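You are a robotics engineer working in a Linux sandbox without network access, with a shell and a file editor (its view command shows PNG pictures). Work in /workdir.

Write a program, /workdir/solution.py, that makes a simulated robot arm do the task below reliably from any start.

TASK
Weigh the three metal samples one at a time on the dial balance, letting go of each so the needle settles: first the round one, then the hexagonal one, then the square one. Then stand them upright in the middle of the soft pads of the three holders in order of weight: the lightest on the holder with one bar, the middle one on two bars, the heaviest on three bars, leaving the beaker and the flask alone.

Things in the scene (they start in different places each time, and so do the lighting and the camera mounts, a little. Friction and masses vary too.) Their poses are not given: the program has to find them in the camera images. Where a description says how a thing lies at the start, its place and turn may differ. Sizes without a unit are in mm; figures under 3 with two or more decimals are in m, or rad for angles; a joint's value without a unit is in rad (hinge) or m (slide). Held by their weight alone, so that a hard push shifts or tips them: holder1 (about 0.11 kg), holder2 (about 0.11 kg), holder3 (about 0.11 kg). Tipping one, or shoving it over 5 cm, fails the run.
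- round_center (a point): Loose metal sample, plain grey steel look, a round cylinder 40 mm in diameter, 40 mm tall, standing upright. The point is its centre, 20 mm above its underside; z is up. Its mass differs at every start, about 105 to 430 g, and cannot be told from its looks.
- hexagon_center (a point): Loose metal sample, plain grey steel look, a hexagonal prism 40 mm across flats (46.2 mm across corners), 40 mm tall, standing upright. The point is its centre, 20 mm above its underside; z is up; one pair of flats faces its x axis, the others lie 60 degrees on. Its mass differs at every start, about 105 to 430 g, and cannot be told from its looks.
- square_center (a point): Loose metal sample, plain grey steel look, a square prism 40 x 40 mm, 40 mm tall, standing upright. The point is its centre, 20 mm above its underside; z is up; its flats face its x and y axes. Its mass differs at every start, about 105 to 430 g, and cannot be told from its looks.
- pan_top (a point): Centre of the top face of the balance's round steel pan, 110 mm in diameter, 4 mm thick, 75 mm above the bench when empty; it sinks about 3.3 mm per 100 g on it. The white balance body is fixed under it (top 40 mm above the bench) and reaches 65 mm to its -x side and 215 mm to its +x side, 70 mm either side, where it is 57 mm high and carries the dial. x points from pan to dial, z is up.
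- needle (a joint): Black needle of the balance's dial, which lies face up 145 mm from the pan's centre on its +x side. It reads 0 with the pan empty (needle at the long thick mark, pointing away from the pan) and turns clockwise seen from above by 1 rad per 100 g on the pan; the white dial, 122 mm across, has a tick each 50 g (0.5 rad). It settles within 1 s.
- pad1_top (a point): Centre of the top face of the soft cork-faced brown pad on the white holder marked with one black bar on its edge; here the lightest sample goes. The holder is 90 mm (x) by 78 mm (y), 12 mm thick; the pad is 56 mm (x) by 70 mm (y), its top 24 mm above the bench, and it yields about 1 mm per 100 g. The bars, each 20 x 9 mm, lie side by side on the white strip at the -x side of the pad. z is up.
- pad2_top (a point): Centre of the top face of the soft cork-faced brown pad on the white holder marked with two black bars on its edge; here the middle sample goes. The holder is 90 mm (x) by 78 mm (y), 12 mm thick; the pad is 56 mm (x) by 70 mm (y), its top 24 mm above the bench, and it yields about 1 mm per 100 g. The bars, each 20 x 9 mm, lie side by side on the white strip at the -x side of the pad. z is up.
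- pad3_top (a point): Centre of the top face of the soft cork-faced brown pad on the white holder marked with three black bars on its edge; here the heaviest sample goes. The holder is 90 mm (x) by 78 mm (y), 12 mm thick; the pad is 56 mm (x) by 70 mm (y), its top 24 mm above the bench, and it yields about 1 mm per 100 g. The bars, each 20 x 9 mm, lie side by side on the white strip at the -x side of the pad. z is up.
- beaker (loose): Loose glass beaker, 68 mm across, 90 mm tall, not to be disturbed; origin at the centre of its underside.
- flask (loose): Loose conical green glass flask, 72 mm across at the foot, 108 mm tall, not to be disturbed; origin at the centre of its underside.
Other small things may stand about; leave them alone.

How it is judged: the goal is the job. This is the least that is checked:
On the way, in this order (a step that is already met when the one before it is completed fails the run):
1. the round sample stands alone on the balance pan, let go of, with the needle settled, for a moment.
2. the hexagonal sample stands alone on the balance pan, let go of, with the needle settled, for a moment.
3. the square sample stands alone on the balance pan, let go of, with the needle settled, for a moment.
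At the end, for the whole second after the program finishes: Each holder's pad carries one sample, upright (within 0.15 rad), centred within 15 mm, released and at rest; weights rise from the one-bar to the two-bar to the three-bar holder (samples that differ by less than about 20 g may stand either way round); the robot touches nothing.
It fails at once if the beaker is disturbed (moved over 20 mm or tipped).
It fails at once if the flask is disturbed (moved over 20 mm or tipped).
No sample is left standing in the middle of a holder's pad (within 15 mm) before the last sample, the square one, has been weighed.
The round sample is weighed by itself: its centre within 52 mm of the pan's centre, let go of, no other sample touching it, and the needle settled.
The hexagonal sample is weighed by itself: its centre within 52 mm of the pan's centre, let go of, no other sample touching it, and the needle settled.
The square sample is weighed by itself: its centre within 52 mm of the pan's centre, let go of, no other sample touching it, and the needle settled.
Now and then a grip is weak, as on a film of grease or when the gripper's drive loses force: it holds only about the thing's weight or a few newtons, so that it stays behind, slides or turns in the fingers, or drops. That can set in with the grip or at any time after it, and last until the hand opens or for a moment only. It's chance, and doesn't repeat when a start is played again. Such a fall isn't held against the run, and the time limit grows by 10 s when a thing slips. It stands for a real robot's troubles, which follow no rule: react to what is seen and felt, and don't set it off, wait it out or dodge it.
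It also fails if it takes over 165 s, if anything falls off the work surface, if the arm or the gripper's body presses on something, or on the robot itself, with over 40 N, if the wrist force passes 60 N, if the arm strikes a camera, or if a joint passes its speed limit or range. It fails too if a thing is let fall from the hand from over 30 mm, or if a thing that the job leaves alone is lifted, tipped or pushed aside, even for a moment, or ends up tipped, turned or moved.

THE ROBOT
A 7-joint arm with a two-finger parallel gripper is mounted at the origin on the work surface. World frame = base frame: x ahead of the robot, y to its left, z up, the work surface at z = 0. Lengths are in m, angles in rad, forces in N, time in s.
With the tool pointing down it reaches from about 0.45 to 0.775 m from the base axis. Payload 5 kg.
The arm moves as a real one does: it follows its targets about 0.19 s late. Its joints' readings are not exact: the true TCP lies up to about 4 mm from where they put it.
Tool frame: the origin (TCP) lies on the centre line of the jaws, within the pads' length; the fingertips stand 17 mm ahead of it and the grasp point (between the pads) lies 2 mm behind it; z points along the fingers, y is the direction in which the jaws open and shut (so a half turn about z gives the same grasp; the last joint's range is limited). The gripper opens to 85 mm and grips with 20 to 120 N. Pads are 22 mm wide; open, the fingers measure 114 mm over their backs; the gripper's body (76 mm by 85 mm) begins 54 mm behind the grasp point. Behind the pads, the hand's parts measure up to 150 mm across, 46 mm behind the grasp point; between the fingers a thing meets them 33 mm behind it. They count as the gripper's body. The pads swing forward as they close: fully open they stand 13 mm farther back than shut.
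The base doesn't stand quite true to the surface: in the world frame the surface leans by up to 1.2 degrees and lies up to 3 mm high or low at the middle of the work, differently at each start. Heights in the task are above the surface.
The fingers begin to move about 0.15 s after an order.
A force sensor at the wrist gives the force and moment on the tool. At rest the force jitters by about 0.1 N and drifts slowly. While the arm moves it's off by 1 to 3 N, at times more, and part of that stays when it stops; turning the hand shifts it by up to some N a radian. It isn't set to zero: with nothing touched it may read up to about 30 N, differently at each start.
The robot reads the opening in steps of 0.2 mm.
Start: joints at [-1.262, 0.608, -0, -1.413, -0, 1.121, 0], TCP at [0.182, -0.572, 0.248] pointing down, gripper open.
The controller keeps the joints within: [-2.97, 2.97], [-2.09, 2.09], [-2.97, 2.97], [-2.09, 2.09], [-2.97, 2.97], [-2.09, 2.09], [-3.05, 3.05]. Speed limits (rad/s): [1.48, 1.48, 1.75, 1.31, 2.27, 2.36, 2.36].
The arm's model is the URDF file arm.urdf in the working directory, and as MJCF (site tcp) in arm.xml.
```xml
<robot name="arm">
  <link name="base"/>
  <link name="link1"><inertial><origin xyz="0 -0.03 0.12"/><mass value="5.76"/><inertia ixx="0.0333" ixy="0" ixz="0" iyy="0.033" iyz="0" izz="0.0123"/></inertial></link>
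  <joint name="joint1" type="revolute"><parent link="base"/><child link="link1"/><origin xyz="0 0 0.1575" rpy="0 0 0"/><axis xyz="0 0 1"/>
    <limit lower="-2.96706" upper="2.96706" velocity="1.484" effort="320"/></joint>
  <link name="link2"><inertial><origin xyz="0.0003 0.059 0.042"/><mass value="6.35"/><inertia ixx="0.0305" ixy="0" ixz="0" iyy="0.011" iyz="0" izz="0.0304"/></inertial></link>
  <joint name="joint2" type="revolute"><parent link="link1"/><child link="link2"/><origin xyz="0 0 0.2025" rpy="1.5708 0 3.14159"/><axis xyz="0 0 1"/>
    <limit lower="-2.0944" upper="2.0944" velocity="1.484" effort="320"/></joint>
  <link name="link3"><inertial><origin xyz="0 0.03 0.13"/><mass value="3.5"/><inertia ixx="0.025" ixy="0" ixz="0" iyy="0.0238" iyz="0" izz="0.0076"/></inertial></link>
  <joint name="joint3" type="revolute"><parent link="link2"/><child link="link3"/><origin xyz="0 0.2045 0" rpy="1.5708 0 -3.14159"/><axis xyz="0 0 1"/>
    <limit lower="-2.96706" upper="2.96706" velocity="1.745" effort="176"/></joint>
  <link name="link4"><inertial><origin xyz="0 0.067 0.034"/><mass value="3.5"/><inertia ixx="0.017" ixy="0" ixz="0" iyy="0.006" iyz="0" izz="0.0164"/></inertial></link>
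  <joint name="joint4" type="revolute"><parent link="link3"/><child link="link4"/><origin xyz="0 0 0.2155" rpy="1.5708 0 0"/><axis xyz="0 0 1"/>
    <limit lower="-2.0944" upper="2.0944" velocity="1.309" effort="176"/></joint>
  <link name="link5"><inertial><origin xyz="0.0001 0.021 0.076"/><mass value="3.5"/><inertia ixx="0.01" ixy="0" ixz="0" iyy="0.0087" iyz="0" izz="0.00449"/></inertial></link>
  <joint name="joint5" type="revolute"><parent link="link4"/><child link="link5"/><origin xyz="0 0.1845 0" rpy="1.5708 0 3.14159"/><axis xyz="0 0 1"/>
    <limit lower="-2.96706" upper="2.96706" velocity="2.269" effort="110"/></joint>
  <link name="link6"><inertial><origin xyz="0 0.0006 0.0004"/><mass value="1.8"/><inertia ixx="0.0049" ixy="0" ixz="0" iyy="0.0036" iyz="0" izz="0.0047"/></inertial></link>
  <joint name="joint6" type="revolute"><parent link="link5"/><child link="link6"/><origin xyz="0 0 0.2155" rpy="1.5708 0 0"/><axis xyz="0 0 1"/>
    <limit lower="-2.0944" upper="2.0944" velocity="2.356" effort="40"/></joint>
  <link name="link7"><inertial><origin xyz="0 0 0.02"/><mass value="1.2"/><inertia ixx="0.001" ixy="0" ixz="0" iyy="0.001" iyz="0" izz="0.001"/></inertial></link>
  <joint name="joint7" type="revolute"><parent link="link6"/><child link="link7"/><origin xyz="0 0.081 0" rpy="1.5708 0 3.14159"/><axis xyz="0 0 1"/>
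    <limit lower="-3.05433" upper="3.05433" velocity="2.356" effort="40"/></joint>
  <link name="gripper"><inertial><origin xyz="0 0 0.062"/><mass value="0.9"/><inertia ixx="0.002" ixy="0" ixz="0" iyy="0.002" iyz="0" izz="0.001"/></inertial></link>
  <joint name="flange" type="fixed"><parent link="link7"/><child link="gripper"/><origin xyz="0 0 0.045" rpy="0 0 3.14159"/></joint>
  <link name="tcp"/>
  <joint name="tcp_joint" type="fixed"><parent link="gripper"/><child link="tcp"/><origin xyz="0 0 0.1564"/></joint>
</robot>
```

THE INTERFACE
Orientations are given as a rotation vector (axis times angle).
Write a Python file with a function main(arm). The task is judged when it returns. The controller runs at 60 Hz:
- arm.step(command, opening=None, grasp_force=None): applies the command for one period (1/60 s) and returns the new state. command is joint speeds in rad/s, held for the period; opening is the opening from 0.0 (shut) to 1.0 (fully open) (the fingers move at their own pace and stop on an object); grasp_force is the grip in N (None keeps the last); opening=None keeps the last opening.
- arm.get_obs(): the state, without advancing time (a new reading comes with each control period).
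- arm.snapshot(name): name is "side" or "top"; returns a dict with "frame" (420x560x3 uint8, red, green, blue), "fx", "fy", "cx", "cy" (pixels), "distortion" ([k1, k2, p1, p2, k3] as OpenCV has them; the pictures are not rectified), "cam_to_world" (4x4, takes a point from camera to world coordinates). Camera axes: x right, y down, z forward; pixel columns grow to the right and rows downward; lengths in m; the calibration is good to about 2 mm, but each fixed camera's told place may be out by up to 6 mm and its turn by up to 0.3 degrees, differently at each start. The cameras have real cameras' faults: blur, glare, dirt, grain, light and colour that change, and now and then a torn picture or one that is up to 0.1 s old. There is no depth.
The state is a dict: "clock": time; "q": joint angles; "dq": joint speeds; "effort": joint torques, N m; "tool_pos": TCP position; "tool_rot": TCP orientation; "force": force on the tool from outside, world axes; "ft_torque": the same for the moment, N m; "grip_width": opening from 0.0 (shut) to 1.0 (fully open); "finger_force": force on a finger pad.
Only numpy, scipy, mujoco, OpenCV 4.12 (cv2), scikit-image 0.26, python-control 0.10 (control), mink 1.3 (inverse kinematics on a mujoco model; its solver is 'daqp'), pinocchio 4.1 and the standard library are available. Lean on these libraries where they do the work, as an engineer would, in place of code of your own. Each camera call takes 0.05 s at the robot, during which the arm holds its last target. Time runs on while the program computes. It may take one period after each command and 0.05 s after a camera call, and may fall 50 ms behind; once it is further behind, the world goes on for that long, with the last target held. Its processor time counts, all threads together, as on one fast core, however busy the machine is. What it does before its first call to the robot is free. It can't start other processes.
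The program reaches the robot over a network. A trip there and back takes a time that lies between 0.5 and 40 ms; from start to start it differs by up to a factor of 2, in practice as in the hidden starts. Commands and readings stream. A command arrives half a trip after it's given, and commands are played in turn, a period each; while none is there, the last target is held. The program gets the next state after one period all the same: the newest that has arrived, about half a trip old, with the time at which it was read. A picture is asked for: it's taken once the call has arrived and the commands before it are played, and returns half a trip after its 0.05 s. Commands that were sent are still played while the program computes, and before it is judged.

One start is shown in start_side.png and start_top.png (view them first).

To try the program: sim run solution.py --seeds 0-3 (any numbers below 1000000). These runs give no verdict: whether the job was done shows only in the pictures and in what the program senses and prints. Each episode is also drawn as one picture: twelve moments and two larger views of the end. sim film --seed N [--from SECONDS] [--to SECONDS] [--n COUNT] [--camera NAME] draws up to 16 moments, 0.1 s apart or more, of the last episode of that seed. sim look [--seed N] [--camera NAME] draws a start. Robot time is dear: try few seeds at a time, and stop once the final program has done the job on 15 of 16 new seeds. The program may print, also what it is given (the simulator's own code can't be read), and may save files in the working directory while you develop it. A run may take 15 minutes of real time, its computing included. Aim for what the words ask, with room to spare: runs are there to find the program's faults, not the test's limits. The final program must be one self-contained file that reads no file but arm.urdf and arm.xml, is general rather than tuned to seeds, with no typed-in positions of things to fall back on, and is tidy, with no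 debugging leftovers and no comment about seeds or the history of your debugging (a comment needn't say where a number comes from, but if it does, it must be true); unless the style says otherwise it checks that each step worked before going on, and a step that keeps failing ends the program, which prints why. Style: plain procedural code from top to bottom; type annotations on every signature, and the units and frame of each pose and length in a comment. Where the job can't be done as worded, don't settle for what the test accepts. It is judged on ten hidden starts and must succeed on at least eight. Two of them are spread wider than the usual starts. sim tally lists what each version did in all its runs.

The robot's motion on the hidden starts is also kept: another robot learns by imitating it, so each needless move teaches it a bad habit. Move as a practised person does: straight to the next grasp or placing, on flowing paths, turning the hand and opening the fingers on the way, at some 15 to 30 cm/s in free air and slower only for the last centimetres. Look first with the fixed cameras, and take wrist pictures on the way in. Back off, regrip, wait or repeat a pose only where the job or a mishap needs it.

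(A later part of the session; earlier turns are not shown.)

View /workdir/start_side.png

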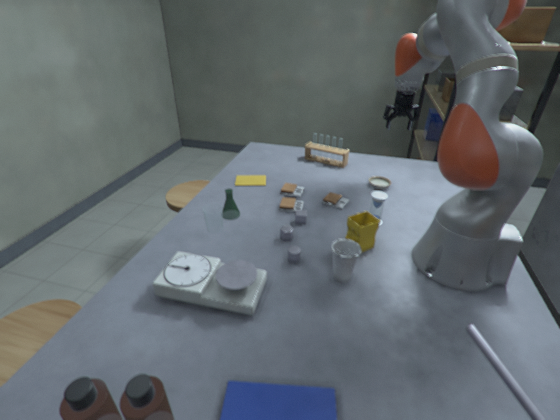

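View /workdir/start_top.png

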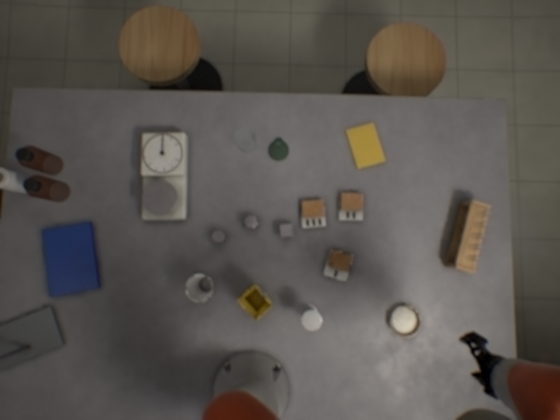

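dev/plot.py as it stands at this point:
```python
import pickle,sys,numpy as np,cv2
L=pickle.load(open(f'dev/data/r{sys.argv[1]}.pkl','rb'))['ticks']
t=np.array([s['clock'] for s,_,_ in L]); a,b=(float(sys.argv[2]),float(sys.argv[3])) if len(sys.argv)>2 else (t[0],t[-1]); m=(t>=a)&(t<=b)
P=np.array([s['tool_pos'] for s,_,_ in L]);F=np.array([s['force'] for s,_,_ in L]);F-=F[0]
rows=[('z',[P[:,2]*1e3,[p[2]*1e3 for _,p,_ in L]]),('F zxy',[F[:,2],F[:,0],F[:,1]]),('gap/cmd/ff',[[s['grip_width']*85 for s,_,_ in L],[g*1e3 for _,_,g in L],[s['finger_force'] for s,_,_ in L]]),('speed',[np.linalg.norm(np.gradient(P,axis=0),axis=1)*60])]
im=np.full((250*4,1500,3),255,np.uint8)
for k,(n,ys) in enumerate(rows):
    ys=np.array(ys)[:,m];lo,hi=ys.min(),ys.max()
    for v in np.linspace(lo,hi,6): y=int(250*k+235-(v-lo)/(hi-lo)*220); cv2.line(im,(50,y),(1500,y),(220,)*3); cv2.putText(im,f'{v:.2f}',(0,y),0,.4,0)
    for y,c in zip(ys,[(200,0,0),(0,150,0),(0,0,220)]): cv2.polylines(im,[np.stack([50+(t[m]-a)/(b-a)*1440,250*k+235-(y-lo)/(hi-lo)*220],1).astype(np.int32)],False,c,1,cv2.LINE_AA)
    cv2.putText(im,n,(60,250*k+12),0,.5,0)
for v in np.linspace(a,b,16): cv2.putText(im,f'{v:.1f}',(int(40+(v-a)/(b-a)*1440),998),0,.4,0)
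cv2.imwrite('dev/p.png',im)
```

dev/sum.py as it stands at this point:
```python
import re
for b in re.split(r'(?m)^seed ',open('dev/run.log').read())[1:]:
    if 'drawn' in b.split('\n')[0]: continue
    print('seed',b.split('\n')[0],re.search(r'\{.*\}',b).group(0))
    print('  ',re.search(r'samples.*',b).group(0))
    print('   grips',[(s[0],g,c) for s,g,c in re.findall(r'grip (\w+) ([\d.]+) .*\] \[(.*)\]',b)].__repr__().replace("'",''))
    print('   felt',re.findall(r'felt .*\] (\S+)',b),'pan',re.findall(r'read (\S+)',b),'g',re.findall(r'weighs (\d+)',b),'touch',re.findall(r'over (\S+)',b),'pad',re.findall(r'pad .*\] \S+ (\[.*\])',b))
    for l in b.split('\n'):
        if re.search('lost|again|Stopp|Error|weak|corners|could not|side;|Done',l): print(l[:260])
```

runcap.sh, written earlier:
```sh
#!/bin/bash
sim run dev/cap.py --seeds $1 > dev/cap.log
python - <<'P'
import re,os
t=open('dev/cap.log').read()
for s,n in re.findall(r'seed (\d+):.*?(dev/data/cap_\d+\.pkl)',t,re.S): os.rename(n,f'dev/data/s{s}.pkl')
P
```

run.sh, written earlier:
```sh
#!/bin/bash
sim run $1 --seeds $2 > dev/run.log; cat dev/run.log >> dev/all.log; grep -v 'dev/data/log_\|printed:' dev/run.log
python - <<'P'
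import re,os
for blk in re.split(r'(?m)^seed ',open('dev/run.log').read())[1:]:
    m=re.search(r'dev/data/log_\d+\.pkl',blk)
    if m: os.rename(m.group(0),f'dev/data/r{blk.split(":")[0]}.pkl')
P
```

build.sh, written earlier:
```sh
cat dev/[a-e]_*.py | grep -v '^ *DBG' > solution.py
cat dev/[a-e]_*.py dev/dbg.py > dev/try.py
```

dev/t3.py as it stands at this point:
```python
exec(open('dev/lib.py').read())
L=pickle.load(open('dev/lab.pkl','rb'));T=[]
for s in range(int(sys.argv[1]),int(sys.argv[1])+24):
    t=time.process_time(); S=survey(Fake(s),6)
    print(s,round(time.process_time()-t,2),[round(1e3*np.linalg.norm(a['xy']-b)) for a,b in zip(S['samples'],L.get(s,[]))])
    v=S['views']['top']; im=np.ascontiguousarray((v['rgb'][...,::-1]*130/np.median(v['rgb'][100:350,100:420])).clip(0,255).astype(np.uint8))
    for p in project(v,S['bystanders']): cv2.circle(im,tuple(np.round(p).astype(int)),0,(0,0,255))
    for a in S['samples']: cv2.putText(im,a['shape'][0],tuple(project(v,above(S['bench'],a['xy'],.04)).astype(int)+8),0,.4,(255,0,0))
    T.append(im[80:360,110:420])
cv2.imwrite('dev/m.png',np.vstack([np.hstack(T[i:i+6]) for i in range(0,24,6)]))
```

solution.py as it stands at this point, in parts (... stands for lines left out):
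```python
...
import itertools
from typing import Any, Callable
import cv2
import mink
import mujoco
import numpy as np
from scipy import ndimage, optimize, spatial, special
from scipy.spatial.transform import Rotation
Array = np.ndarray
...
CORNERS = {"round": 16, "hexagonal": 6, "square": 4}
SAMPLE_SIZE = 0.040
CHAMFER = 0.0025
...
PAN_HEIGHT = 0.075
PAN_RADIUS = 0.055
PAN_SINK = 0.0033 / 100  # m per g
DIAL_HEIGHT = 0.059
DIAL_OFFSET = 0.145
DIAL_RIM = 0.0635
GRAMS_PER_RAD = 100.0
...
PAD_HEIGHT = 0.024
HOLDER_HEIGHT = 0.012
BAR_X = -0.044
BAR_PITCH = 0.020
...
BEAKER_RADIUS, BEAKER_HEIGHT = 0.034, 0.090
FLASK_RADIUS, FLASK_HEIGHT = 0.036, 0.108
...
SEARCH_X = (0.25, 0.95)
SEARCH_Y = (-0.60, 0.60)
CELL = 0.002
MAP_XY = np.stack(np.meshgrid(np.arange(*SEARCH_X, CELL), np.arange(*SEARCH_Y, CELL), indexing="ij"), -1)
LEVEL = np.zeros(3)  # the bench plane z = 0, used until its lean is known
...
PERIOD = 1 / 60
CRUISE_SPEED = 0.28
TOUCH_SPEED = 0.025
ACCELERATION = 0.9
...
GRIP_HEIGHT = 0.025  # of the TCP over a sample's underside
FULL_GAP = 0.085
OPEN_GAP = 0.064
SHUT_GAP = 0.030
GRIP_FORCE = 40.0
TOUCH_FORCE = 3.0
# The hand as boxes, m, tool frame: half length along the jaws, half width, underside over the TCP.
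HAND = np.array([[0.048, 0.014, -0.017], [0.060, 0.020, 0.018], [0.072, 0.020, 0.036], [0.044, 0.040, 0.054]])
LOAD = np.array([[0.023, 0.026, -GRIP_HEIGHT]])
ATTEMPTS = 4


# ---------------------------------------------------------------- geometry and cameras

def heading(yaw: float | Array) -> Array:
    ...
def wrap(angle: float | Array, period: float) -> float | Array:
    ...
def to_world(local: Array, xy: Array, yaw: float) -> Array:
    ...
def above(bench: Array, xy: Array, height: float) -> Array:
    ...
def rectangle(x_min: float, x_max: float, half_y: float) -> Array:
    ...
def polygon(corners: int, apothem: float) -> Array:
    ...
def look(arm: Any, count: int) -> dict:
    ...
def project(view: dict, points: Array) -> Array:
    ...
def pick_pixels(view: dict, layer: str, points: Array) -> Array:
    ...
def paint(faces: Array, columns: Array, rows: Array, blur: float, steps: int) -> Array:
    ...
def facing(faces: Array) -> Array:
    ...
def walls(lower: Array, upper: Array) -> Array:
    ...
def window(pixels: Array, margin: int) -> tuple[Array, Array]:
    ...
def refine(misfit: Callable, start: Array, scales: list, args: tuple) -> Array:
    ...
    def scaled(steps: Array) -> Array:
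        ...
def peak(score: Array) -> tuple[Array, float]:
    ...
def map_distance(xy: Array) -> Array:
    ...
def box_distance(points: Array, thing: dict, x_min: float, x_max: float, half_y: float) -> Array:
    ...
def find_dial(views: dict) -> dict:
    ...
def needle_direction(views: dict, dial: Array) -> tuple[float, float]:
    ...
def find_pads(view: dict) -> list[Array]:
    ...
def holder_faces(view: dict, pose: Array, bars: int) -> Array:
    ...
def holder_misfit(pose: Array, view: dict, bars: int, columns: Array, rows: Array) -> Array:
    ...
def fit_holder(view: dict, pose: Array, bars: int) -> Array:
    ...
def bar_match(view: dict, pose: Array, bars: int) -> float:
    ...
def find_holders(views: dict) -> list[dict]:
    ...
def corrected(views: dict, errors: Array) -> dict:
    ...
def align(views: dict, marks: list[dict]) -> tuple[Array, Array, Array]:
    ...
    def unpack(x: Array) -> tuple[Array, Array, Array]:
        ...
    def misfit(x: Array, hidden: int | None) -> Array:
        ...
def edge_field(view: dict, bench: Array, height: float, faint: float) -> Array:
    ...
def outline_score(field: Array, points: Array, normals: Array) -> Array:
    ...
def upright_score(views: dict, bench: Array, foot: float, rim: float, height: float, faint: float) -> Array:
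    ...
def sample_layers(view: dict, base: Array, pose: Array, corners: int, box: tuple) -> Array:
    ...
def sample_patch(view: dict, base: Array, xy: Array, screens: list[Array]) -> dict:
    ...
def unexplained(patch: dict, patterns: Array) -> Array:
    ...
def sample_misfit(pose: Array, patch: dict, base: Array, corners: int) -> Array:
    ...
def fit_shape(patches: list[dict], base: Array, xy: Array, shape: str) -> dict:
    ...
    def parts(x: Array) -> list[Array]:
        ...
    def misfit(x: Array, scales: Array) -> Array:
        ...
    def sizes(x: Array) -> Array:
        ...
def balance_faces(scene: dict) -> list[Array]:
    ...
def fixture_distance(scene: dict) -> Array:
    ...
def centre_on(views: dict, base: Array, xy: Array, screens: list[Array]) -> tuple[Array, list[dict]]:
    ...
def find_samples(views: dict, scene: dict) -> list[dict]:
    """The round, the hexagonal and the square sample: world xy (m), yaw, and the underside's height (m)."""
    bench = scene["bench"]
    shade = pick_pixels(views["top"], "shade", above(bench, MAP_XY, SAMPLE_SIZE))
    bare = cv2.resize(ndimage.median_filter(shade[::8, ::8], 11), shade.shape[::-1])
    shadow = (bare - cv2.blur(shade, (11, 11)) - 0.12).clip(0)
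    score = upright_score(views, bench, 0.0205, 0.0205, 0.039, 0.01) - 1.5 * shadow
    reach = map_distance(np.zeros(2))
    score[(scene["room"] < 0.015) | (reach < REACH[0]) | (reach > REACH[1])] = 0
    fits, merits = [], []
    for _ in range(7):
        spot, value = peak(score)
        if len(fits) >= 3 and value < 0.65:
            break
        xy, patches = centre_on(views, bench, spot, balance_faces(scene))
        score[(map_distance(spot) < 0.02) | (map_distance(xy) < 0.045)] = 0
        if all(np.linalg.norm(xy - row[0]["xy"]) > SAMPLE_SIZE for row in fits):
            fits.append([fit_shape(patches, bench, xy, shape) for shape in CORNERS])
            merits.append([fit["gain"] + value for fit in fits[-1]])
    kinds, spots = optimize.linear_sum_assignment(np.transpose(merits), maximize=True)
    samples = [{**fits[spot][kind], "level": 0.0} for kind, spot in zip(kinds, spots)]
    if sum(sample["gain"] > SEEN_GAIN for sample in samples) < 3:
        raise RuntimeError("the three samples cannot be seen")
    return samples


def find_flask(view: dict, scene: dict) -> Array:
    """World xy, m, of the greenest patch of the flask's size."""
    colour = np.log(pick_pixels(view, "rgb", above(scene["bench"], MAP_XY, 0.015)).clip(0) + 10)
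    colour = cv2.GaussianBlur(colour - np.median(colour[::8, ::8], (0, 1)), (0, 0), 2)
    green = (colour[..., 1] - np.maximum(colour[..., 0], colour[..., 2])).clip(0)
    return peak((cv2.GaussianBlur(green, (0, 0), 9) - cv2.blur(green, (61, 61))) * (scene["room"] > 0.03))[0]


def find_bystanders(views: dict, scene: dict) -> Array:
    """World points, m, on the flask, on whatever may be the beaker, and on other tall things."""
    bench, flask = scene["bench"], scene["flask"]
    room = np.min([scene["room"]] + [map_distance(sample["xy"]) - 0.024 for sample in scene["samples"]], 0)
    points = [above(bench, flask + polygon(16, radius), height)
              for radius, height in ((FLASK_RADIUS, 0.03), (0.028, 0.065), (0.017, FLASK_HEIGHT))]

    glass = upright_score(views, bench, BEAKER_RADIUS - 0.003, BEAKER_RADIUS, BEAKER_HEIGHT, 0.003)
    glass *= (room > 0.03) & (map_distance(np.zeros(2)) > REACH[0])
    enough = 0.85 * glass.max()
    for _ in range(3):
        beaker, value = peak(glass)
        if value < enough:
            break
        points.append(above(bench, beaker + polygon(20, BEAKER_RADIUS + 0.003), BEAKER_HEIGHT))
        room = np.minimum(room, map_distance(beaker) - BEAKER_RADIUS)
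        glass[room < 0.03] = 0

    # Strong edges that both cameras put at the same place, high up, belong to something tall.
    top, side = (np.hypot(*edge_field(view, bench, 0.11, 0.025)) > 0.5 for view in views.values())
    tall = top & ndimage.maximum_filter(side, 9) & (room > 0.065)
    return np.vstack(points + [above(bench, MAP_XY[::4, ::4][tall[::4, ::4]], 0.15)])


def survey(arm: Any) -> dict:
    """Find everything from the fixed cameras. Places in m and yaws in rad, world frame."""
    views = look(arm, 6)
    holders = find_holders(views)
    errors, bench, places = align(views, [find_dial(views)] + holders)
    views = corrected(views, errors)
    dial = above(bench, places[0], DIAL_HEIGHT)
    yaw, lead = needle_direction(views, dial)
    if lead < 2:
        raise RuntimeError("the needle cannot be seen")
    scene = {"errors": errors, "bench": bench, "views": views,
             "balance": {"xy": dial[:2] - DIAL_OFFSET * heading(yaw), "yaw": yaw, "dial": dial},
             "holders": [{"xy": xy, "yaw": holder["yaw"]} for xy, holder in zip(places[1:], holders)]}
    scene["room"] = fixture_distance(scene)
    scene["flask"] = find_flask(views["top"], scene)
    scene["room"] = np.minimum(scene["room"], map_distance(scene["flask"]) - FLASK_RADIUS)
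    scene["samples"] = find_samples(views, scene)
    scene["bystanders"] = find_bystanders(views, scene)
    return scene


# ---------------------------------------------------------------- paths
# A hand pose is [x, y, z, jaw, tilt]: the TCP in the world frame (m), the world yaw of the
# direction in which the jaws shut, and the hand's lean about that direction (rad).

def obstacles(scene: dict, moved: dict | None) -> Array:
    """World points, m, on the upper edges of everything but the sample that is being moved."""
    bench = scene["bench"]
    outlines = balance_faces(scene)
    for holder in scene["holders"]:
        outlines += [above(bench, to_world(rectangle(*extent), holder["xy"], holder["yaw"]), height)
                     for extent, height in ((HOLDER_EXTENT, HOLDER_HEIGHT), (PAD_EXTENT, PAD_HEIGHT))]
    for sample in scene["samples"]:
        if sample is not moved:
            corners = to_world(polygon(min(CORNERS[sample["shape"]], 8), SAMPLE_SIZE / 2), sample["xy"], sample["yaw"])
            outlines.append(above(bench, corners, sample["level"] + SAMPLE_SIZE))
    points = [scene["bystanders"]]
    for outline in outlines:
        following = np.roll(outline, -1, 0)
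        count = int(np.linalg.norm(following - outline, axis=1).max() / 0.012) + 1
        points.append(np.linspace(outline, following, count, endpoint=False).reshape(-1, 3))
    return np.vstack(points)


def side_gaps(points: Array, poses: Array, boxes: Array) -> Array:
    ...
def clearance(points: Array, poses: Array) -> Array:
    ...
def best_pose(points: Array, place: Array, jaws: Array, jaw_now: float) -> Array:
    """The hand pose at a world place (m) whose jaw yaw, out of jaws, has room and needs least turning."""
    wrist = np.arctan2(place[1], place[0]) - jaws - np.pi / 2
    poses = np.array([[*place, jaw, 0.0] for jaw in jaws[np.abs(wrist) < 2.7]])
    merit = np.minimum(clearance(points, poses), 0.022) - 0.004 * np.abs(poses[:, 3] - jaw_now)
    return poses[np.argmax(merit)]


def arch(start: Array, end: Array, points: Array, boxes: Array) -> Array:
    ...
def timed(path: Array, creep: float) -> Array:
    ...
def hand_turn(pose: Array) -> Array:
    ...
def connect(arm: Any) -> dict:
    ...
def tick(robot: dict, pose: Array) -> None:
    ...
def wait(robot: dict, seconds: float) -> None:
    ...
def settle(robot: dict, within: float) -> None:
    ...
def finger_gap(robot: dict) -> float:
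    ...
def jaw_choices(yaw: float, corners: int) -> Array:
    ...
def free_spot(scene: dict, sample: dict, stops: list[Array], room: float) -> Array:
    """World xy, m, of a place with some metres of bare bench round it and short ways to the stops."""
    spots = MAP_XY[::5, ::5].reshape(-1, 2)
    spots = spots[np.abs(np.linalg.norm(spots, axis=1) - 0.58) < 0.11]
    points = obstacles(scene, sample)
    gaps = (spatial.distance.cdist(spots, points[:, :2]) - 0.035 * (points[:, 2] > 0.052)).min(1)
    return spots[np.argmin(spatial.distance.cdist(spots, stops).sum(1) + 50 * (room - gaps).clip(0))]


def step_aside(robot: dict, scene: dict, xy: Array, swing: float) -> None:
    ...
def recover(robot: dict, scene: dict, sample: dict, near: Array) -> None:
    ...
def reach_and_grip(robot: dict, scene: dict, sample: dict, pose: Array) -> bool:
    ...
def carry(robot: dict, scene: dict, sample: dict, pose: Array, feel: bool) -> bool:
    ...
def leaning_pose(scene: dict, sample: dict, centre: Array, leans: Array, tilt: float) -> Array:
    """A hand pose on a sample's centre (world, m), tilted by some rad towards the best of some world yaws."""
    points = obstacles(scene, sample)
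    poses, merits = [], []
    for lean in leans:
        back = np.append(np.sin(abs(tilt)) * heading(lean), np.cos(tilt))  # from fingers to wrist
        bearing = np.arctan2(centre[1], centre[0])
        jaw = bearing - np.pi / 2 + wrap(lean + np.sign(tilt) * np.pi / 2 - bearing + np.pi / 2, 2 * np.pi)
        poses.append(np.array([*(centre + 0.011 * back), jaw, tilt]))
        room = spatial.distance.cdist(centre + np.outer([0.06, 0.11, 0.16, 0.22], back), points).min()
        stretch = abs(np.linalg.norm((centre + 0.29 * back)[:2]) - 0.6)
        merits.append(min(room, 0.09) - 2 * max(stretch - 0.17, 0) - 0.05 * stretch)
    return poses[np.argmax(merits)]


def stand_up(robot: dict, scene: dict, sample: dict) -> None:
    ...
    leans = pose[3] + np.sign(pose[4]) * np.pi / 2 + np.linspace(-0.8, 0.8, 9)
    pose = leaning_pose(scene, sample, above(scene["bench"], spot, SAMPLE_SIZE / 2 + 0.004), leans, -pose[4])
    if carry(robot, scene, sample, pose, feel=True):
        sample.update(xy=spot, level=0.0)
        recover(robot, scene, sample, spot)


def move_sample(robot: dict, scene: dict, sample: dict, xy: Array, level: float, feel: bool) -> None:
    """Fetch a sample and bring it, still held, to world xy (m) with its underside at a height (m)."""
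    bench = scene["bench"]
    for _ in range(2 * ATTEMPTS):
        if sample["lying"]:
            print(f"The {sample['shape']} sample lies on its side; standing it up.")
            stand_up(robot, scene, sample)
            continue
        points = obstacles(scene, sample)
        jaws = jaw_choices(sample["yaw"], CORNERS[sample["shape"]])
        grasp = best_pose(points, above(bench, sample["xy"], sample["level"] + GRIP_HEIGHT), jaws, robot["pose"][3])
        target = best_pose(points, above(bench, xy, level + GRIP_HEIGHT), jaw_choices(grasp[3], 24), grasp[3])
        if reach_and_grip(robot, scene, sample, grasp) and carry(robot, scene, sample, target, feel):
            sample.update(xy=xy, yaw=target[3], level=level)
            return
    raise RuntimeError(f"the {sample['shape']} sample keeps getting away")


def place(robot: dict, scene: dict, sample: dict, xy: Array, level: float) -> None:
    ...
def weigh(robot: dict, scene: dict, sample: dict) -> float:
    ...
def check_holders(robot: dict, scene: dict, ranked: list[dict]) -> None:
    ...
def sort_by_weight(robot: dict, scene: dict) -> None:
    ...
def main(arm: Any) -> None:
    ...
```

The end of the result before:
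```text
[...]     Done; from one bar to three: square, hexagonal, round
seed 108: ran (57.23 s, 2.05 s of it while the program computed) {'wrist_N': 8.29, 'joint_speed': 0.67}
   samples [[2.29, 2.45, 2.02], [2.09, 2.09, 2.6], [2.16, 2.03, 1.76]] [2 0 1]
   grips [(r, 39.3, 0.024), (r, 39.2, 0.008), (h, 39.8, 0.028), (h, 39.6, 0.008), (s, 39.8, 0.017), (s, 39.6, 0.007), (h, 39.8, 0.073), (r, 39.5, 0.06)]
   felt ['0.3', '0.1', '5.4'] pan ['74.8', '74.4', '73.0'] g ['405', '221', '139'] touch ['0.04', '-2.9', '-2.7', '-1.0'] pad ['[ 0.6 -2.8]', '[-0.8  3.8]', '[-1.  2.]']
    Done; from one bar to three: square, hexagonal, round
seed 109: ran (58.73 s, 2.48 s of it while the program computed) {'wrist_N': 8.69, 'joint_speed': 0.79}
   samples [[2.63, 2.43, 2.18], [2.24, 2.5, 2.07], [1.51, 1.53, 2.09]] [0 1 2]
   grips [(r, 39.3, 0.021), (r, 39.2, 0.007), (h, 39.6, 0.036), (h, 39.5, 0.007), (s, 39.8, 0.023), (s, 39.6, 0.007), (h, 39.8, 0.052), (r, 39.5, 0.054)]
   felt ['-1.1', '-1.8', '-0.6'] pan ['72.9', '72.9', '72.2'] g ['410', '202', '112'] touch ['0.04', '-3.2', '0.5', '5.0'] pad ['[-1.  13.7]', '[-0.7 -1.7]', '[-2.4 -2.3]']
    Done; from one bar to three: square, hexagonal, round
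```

```bash
cd /workdir; sed -n '/^seed 103:/,/^seed 104:/p' dev/run.log; python dev/plot.py 103 26 33; sim film --seed 103 --from 29.5 --to 32.6 --n 12 --camera side; cp $(ls -t pics/* | head -1) dev/f.png; cp pics/film_*_103.png dev/g.png; python - <<'E'
import pickle,numpy as np
np.set_printoptions(suppress=True,precision=1)
for s,p,g in pickle.load(open('dev/data/r103.pkl','rb'))['ticks'][-25::2]: print(s['clock'],s['tool_pos']*1e3,p[:3]*1e3,round(p[3],2),s['force'],round(s['grip_width']*85,1))
E
```

View /workdir/dev/g.png

```text
seed 103: stopped at 32.62 s: the force at the wrist passed 60 N (32.62 s, 1.82 s of it while the program computed)
  peaks (forces smoothed over 0.04 s; joint_speed as a share of its limit): {'wrist_N': 65.53, 'joint_speed': 0.43}
  printed:
    2.6 samples [[2.06, 2.15, 1.86], [1.98, 1.86, 1.59], [1.52, 1.52, 2.03]] [1 0 2]
    7.3 grip round 38.9 [ 0.61   0.137  0.026 -2.727  0.   ] [0.039]
    7.3 felt [-0.915 -0.402] 0.4 5.3
    11.8 read 74.2 [315. 316.]
    The round sample weighs 316 g.
    12.6 grip round 38.7 [ 0.548  0.286  0.09  -2.727  0.   ] [0.009]
    18.4 grip hexagonal 39.6 [ 0.605 -0.099  0.025 -2.458  0.   ] [0.077]
    18.4 felt [-0.776 -0.631] 1.3 1.6
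    The hexagonal sample slipped out of the fingers.
    19.2 lost [ 0.605 -0.095  0.058] [-0.     0.003  0.033]
    20.9 grip hexagonal 39.5 [ 0.605 -0.099  0.025 -2.458  0.   ] [0.077]
    26.1 read 73.7 [195. 196.]
    The hexagonal sample weighs 196 g.
    26.7 grip hexagonal 39.3 [ 0.547  0.286  0.093 -2.458  0.   ] [0.008]
    32.6 touch [-5.433 -5.737 41.132] over None
    dev/data/log_15315486.pkl
seed 104: ran (57.84 s, 2.23 s of it while the program computed)
picture: /workdir/pics/part_2_103.png
32.2 [672.3  33.5  94.1] [683.1  55.6  77.9] -0.96 [0.9 0.6 7.5] 60.1
32.2333 [674.3  37.4  92. ] [684.   57.2  74.2] -0.94 [0.5 0.4 8. ] 60.1
32.2667 [676.1  41.1  89.6] [684.4  58.1  69.7] -0.93 [1.  1.5 8. ] 60.1
32.3 [677.8  44.4  87. ] [684.6  58.4  64.1] -0.93 [1.2 1.6 8.3] 60.1
32.3333 [679.3  47.4  84.1] [684.6  58.5  58. ] -0.93 [1.3 1.1 8.2] 60.1
32.3667 [680.6  50.   80.8] [684.6  58.5  52.1] -0.93 [1.6 1.  8.2] 60.1
32.4 [681.7  52.1  77.1] [684.6  58.5  47. ] -0.93 [1.5 0.8 7.9] 60.1
32.4333 [682.5  53.8  72.9] [684.6  58.5  42.7] -0.93 [1.9 0.6 8.5] 60.1
32.4667 [683.1  55.   68.3] [684.6  58.5  39. ] -0.93 [1.8 1.6 8.6] 60.1
32.5 [683.5  55.9  63.5] [684.6  58.5  35.9] -0.93 [1.2 1.3 7.7] 60.1
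32.5333 [683.8  56.6  58.8] [684.6  58.5  33.2] -0.93 [0.5 1.8 7.5] 60.1
32.5667 [684.1  57.1  54.3] [684.6  58.5  30.9] -0.93 [1.3 0.4 8. ] 60.1
32.6 [684.4  57.4  50.3] [684.6  58.5  29. ] -0.93 [ -7.8 -10.8  82.3] 60.1
```

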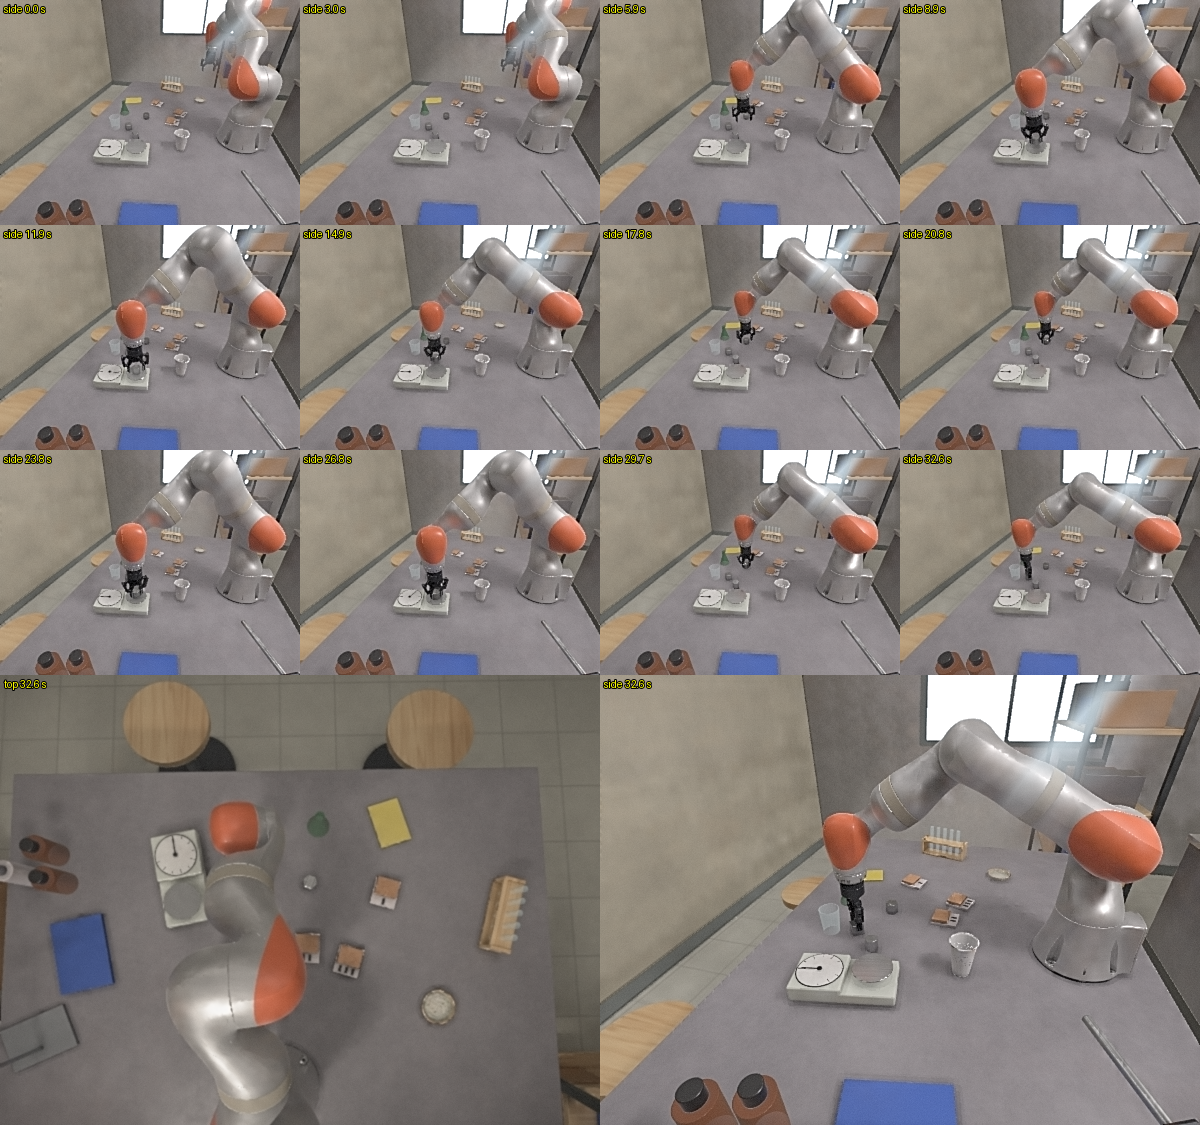

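```bash
cd /workdir; dev/runcap.sh 103; export OPENBLAS_NUM_THREADS=1; python - <<'E'
exec(open('dev/lib.py').read())
S=survey(Fake(103),6);V=S['views'];b=S['bench'];print(S['errors'],b)
s=S['samples'][2];print(s);P=obstacles(S,s)
for j in jaw_choices(s['yaw'],4)[:2]:
    p=np.array([[*above(b,s['xy'],.025),j,0]]);g=np.where(P[:,2]>p[0,2]+HAND[:,2:]-.003,side_gaps(P,p,HAND)[0],1);print(j,g.min(1),P[g.min(0).argmin()])
sc=upright_score(V,b,.0205,.0205,.039,.01);print(peak(sc*(map_distance(s['xy'])<.03)))
R=[]
for v in V.values():
    c=project(v,above(b,s['xy'],.02)).round();im=cv2.getRectSubPix(v['shade'],(81,81),tuple(c));im=cv2.cvtColor(cv2.normalize(cv2.resize(im,None,fx=8,fy=8,interpolation=cv2.INTER_CUBIC),None,0,255,cv2.NORM_MINMAX).astype(np.uint8),8)
    for q in np.vstack([S['bystanders'],above(b,to_world(polygon(4,.02),s['xy'],s['yaw']),.039),above(b,to_world(polygon(4,.02),np.array([.6846,.0585]),-.93),.039)]): cv2.circle(im,tuple(((project(v,q)-c+40.5)*8).astype(int)),2,(0,0,255),-1)
    R.append(im)
cv2.imwrite('dev/m.png',np.hstack(R))
E
```

View /workdir/dev/m.png

```text
holders [[0.97, 0.24, 0.38], [0.29, 0.07, 0.97], [0.33, 0.93, 0.1], [0.63, 0.25, 0.11], [0.72, 0.63, 0.21], [-0.1, -0.06, 0.12], [-0.13, -0.06, -0.18], [-0.11, -0.21, 0.08]]
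dial 1.30618417263031
samples [[2.02, 2.12, 1.84], [1.95, 1.83, 1.58], [1.52, 1.52, 2.02]] [1 0 2]
beaker [0.777 0.069] 1.31
[[-0.001 -0.    -0.001 -0.001  0.001  0.001]
 [ 0.001  0.     0.001 -0.    -0.     0.   ]] [ 0.005  0.003 -0.002]
{'shape': 'square', 'xy': array([0.685, 0.058]), 'yaw': np.float64(0.640644836249001), 'lying': False, 'felt': False, 'gain': np.float64(1.0026467260392593), 'level': 0.0, 'strayed': False}
-5.6425404709305855 [ 0.007  0.    -0.007  0.001] [0.744 0.086 0.091]
-4.071744144135689 [0.03  0.024 0.024 0.004] [0.744 0.052 0.091]
(array([0.683, 0.059]), 1.014243721961975)
```

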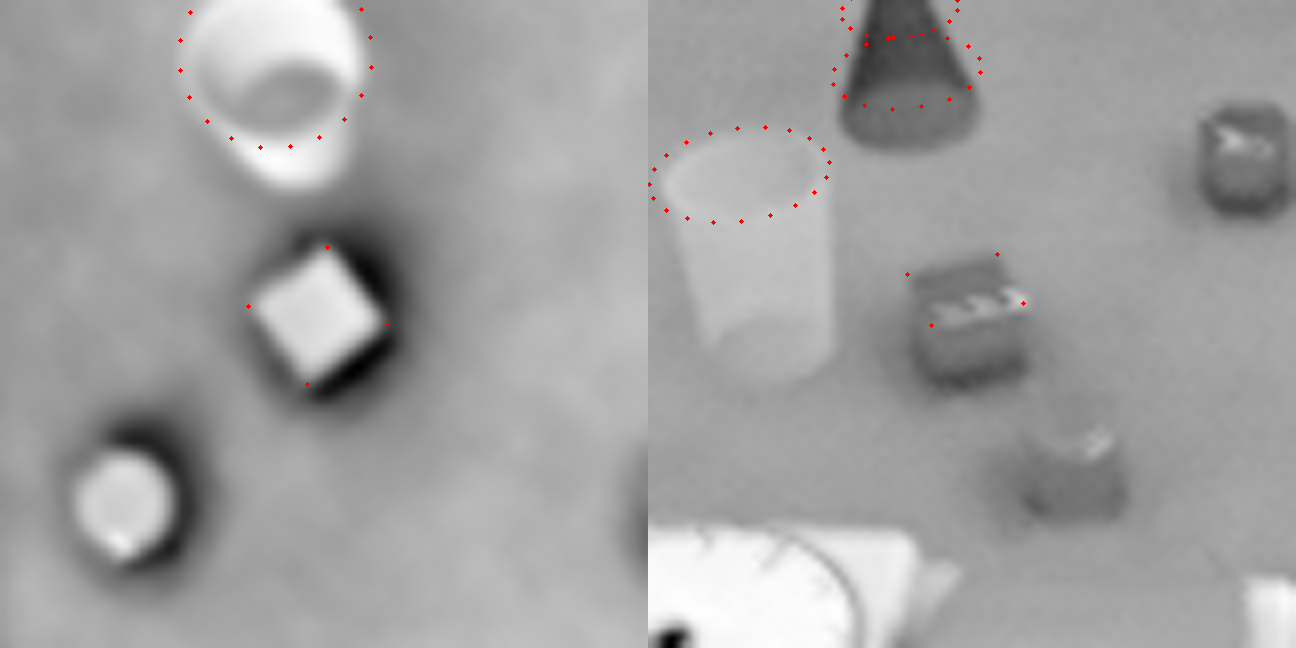

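```bash
cd /workdir; python - <<'E'
exec(open('dev/ed.py').read())
f='dev/a_head.py'
rep(f,'''whether it is "lying" on its side, has been "felt" by the fingers since it was last seen, or has
ever "strayed" from what was expected, and, once weighed, its "mass".
''','''whether it is "lying" on its side or has ever "strayed" from what was expected, and, once weighed,
its "mass". Things are kept where the cameras put them; hand poses add the error that the fingers
have felt in that.
''')
rep('dev/c_samp.py',' "felt": False,','')
f='dev/e_job.py'
setfn(f,'felt_shift','')
rep('dev/d_move.py','def obstacles(','''def felt_shift(scene: dict) -> Array:
    """World xy shift, m, from where the cameras put things to where the fingers have found them."""
    jaws = np.reshape(scene["jaws"], (-1, 2))
    return np.linalg.solve(jaws.T @ jaws + 0.25 * np.eye(2), jaws.T @ scene["offsets"])


def obstacles(''')
rep('dev/d_move.py','''.reshape(-1, 3))
    return np.vstack(points)''','''.reshape(-1, 3))
    return np.vstack(points) + np.append(felt_shift(scene), 0)''')
setfn(f,'note_first_contact','''
def note_first_contact(robot: dict, scene: dict, sample: dict) -> None:
    """Note how far along the jaws, m, the sample just gripped stood from where the cameras put it."""
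    closing = robot["states"][-26:]
    jaw = heading(robot["pose"][3])
    pushes = np.array([state["force"][:2] for state in closing]) @ jaw
    pushes -= np.median(pushes[:8])
    first = np.argmax([state["finger_force"] > 0.05 for state in closing])
    slid = min((closing[first]["grip_width"] * FULL_GAP - finger_gap(robot)) / 2, 0.01)
    shove = pushes[first:max(first + 1, len(pushes) - 7)].sum()  # until the other finger arrives
    aim = robot["pose"][:2] - sample["xy"]
    scene["jaws"].append(jaw)
    scene["offsets"].append(aim @ jaw + slid * np.clip(shove, -1, 1))
    sample["xy"] = sample["xy"] + jaw * ((aim - felt_shift(scene)) @ jaw)  # the fingers have centred it
    DBG('felt', jaw, round(scene['offsets'][-1] * 1e3, 1), round(shove, 1))


def reach(robot: dict, scene: dict, sample: dict, pose: Array) -> bool:
    """Bring the hand to a pose on a sample, opening it on the way; whether it got there untouched."""
    points = obstacles(scene, sample)
    # Open so far that the fingers have as much room inside as outside.
    room = clearance(points, pose[None], FINGERS)[0]
    robot["gap"] = float(np.clip((SAMPLE_SIZE + OPEN_GAP) / 2 + room, OPEN_GAP, 0.08))
    if robot["gap"] > 0.07:
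        landing = [(0.0, 0.04), (0.03, 0.1), (0.07, CRUISE_SPEED)]
    else:  # slowly while the fingertips pass the sample's upper edge
        landing = [(0.012, 0.05), (0.018, TOUCH_SPEED), (0.03, TOUCH_SPEED), (0.07, CRUISE_SPEED)]
    return follow(robot, arch(robot["pose"], pose, points, loaded=False), landing) == "arrived"
''')
rep(f,'''    points = obstacles(scene, sample)
    if np.allclose(pose, robot["pose"], atol=0.02):
        path = np.array([robot["pose"], pose])
    else:
        path = arch(robot["pose"], pose, points, loaded=False)
        # Open so far that the fingers have as much room inside as outside.
        robot["gap"] = float(np.clip((SAMPLE_SIZE + OPEN_GAP) / 2 + clearance(points, pose[None])[0], 0.060, 0.076))
    if follow(robot, path, [(0.0, 0.04), (0.05, CRUISE_SPEED)]) == "arrived":
''','''    astride = np.allclose(pose, robot["pose"], atol=0.03)
    if astride:
        follow(robot, np.array([robot["pose"], pose]), [(0.0, 0.05)])
    if astride or reach(robot, scene, sample, pose):
''')
rep(f,'clearance(points, pose[None]))','clearance(obstacles(scene, sample), pose[None], HAND))')
rep(f,'''                if not sample["felt"]:
                    note_first_contact(robot, scene)
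                sample["felt"] = True
''','''                if not astride:
                    note_first_contact(robot, scene, sample)
''')
rep(f,' felt=False,','')
t=open(f).read(); a=t.index('        points = obstacles(scene, sample)\n        astride'); b=t.index('            return\n    raise RuntimeError(f"the {sample[\'shape\']} sample keeps')
open(f,'w').write(t[:a]+'''        if not reach_and_grip(robot, scene, sample, grasp_pose(robot, scene, sample)):
            continue
        target = placing_pose(robot, scene, sample, xy, level)
        if carry(robot, scene, sample, target, feel):
            sample.update(xy=xy, yaw=target[3], level=level)
'''+t[b:])
rep(f,'''    bench = scene["bench"]
    for _ in range(2 * ATTEMPTS)''','''    for _ in range(2 * ATTEMPTS)''')
rep(f,'def move_sample(','''def grasp_pose(robot: dict, scene: dict, sample: dict) -> Array:
    """The hand pose for gripping an upright sample; a hand that is already round it only changes height."""
    hand = robot["pose"]
    place = above(scene["bench"], sample["xy"] + felt_shift(scene), sample["level"] + GRIP_HEIGHT)
    if np.linalg.norm(place - hand[:3]) < 0.03 and sample["yaw"] == hand[3]:
        return np.array([*hand[:2], place[2], *hand[3:]])
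    return best_pose(obstacles(scene, sample), place, jaw_choices(sample["yaw"], CORNERS[sample["shape"]]), hand[3])


def placing_pose(robot: dict, scene: dict, sample: dict, xy: Array, level: float) -> Array:
    """The hand pose that puts the sample just gripped at world xy (m), its underside at a height (m)."""
    hand, shift = robot["pose"], felt_shift(scene)
    off_centre = (sample["xy"] + shift - hand[:2]) @ heading(hand[3] + np.pi / 2)  # m, across the jaws
    place = above(scene["bench"], xy + shift, level + GRIP_HEIGHT)
    pose = best_pose(obstacles(scene, sample), place, jaw_choices(hand[3], 24), hand[3])
    pose[:2] -= off_centre * heading(pose[3] + np.pi / 2)
    return pose


def move_sample(''')
rep(f,'yaw=target[3], level','yaw=robot["pose"][3], level')
rep(f,'sample["yaw"] == hand[3]','np.isclose(sample["yaw"], hand[3])')
f='dev/d_move.py'
setfn(f,'clearance','''
def clearance(points: Array, poses: Array, boxes: Array) -> Array:
    """For each hand pose, the level distance, m, from its boxes to the nearest world point high enough to be hit."""
    in_reach = points[:, 2] > poses[:, 2, None, None] + boxes[:, 2:] - 0.003
    return np.where(in_reach, side_gaps(points, poses, boxes), 1.0).min((1, 2))
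''')
rep(f,'''    merit = np.minimum(clearance(points, poses), 0.022) - 0.004''','''    room = np.minimum(clearance(points, poses, HAND), 0.022)
    merit = room - 0.004''')
rep(f,'''    outlines = balance_faces(scene)
''','''    outlines = balance_faces(scene)
''')
rep('dev/a_head.py','HAND = np.array([[0.048, 0.014, -0.017], [0.060, 0.020, 0.018], [0.072, 0.020, 0.036], [0.044, 0.040, 0.054]])','FINGERS = np.array([[0.048, 0.014, -0.014], [0.060, 0.020, 0.018], [0.072, 0.020, 0.036]])\nHAND = np.vstack([FINGERS, [0.044, 0.040, 0.054]])')
rep('dev/c_samp.py','''    reach = map_distance(np.zeros(2))
    score[(scene["room"] < 0.015) | (reach < REACH[0]) | (reach > REACH[1])] = 0''','''    radius = map_distance(np.zeros(2))
    score[(scene["room"] < 0.015) | (radius < REACH[0]) | (radius > REACH[1])] = 0''')
rep('dev/sum.py',"r'over (\\S+)'","r'\\] over (\\S+)'")
E
sh dev/build.sh; awk 'length>120{print FILENAME": "FNR}' solution.py; cat dev/truth.py >> dev/try.py; dev/run.sh dev/try.py 103 >/dev/null; python dev/sum.py; dev/run.sh dev/try.py 109-114 >/dev/null; python dev/sum.py
```

```text
seed 103: ran (62.62 s, 2.77 s of it while the program computed) {'wrist_N': 8.39, 'joint_speed': 0.51}
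   samples [[2.06, 2.15, 1.86], [1.98, 1.86, 1.59], [1.52, 1.52, 2.03]] [1 0 2]
   grips [(r, 38.9, 0.039), (r, 38.7, 0.009), (h, 39.5, 0.077), (h, 39.5, 0.125), (s, 39.5, 0.004), (s, 39.5, 0.008), (h, 39.5, 0.118), (r, 39.2, 0.026)]
   felt ['-0.1', '-0.9', '9.7', '7.7', '7.9'] pan ['74.2', '74.0', '73.6'] g ['316', '195', '371'] touch ['4.6', '-4.7', '-1.9', '-3.5'] pad ['[2.4 3.4]', '[ 0.1 -0.4]', '[-0.7  8.9]', '[5.5 4.6]', '[2.7 4. ]', '[-0.1  7. ]']
    Done; from one bar to three: hexagonal, round, square
seed 109: ran (62.88 s, 2.83 s of it while the program computed) {'wrist_N': 22.95, 'joint_speed': 0.79}
   samples [[2.63, 2.43, 2.18], [2.24, 2.5, 2.07], [1.51, 1.53, 2.09]] [0 1 2]
   grips [(r, 39.3, 0.021), (r, 39.2, 0.008), (h, 39.6, 0.036), (h, 39.5, 0.009), (s, 39.6, 0.023), (s, 39.6, 0.079), (h, 39.6, 0.052), (r, 39.5, 0.054)]
   felt ['-1.1', '-1.2', '-0.2', '-0.5', '-0.4'] pan ['72.9', '73.1', '72.3'] g ['410', '202', '111'] touch ['1.8', '-3.1', '0.7', '-0.2'] pad ['[ 0.4 23.8]', '[-0.8 -0.7]', '[-2.6 -1.4]', '[-0.2 -3.6]', '[-0.3 -3.8]', '[ 0.3 -1. ]', '[-0.3 -1.4]']
    Done; from one bar to three: square, hexagonal, round
seed 110: ran (60.98 s, 2.65 s of it while the program computed) {'wrist_N': 11.74, 'joint_speed': 0.59}
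   samples [[2.74, 2.64, 2.29], [2.1, 2.21, 1.96], [1.62, 1.6, 2.13]] [0 1 2]
   grips [(r, 39.3, 0.033), (r, 39.2, 0.008), (h, 39.8, 0.04), (h, 39.5, 0.007), (s, 39.8, 0.024), (s, 39.6, 0.154), (h, 39.6, 0.026), (r, 39.3, 0.033)]
   felt ['-5.0', '-7.4', '-3.8', '-1.1', '-1.8'] pan ['75.3', '74.7', '79.2'] g ['280', '380', '195'] touch ['3.9', '1.8', '-2.5', '-2.8'] pad ['[ 1.1 -1.8]', '[-0.1  0.2]', '[-1.8  2.2]', '[ 3.3 -0.7]', '[1.1 2.1]', '[0.1 1.1]']
    Done; from one bar to three: square, round, hexagonal
seed 111: ran (60.32 s, 2.42 s of it while the program computed) {'wrist_N': 13.86, 'joint_speed': 0.59}
   samples [[2.53, 2.35, 2.11], [2.03, 2.31, 1.88], [1.45, 1.45, 1.98]] [0 1 2]
   grips [(r, 39.3, 0.024), (r, 39.2, 0.106), (h, 39.6, 0.029), (h, 39.5, 0.009), (s, 39.6, 0.02), (s, 39.5, 0.104), (h, 39.5, 0.029), (r, 39.3, 0.085)]
   felt ['-1.1', '-1.6', '-1.9', '-1.6', '-2.7'] pan ['74.0', '74.0', '76.4'] g ['141', '224', '257'] touch ['0.2', '-1.7', '-1.5'] pad ['[ 5.2 -6.1]', '[-0.7 -0.6]', '[ 0.6 -1.8]', '[ 4.3 -2.4]', '[-1.3 -1.3]', '[ 2.2 -1.2]']
    Done; from one bar to three: round, hexagonal, square
seed 112: stopped at 4.24 s: the program stopped with an error, or used up its computing time (4.24 s, 0.3 s of it while the program computed) {'wrist_N': 0.05, 'joint_speed': 0.0}
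Traceback (most recent call last):
  File "/workdir/dev/sum.py", line 5, in <module>
    print('  ',re.search(r'samples.*',b).group(0))
               ^^^^^^^^^^^^^^^^^^^^^^^^^^^^^^^
AttributeError: 'NoneType' object has no attribute 'group'
```

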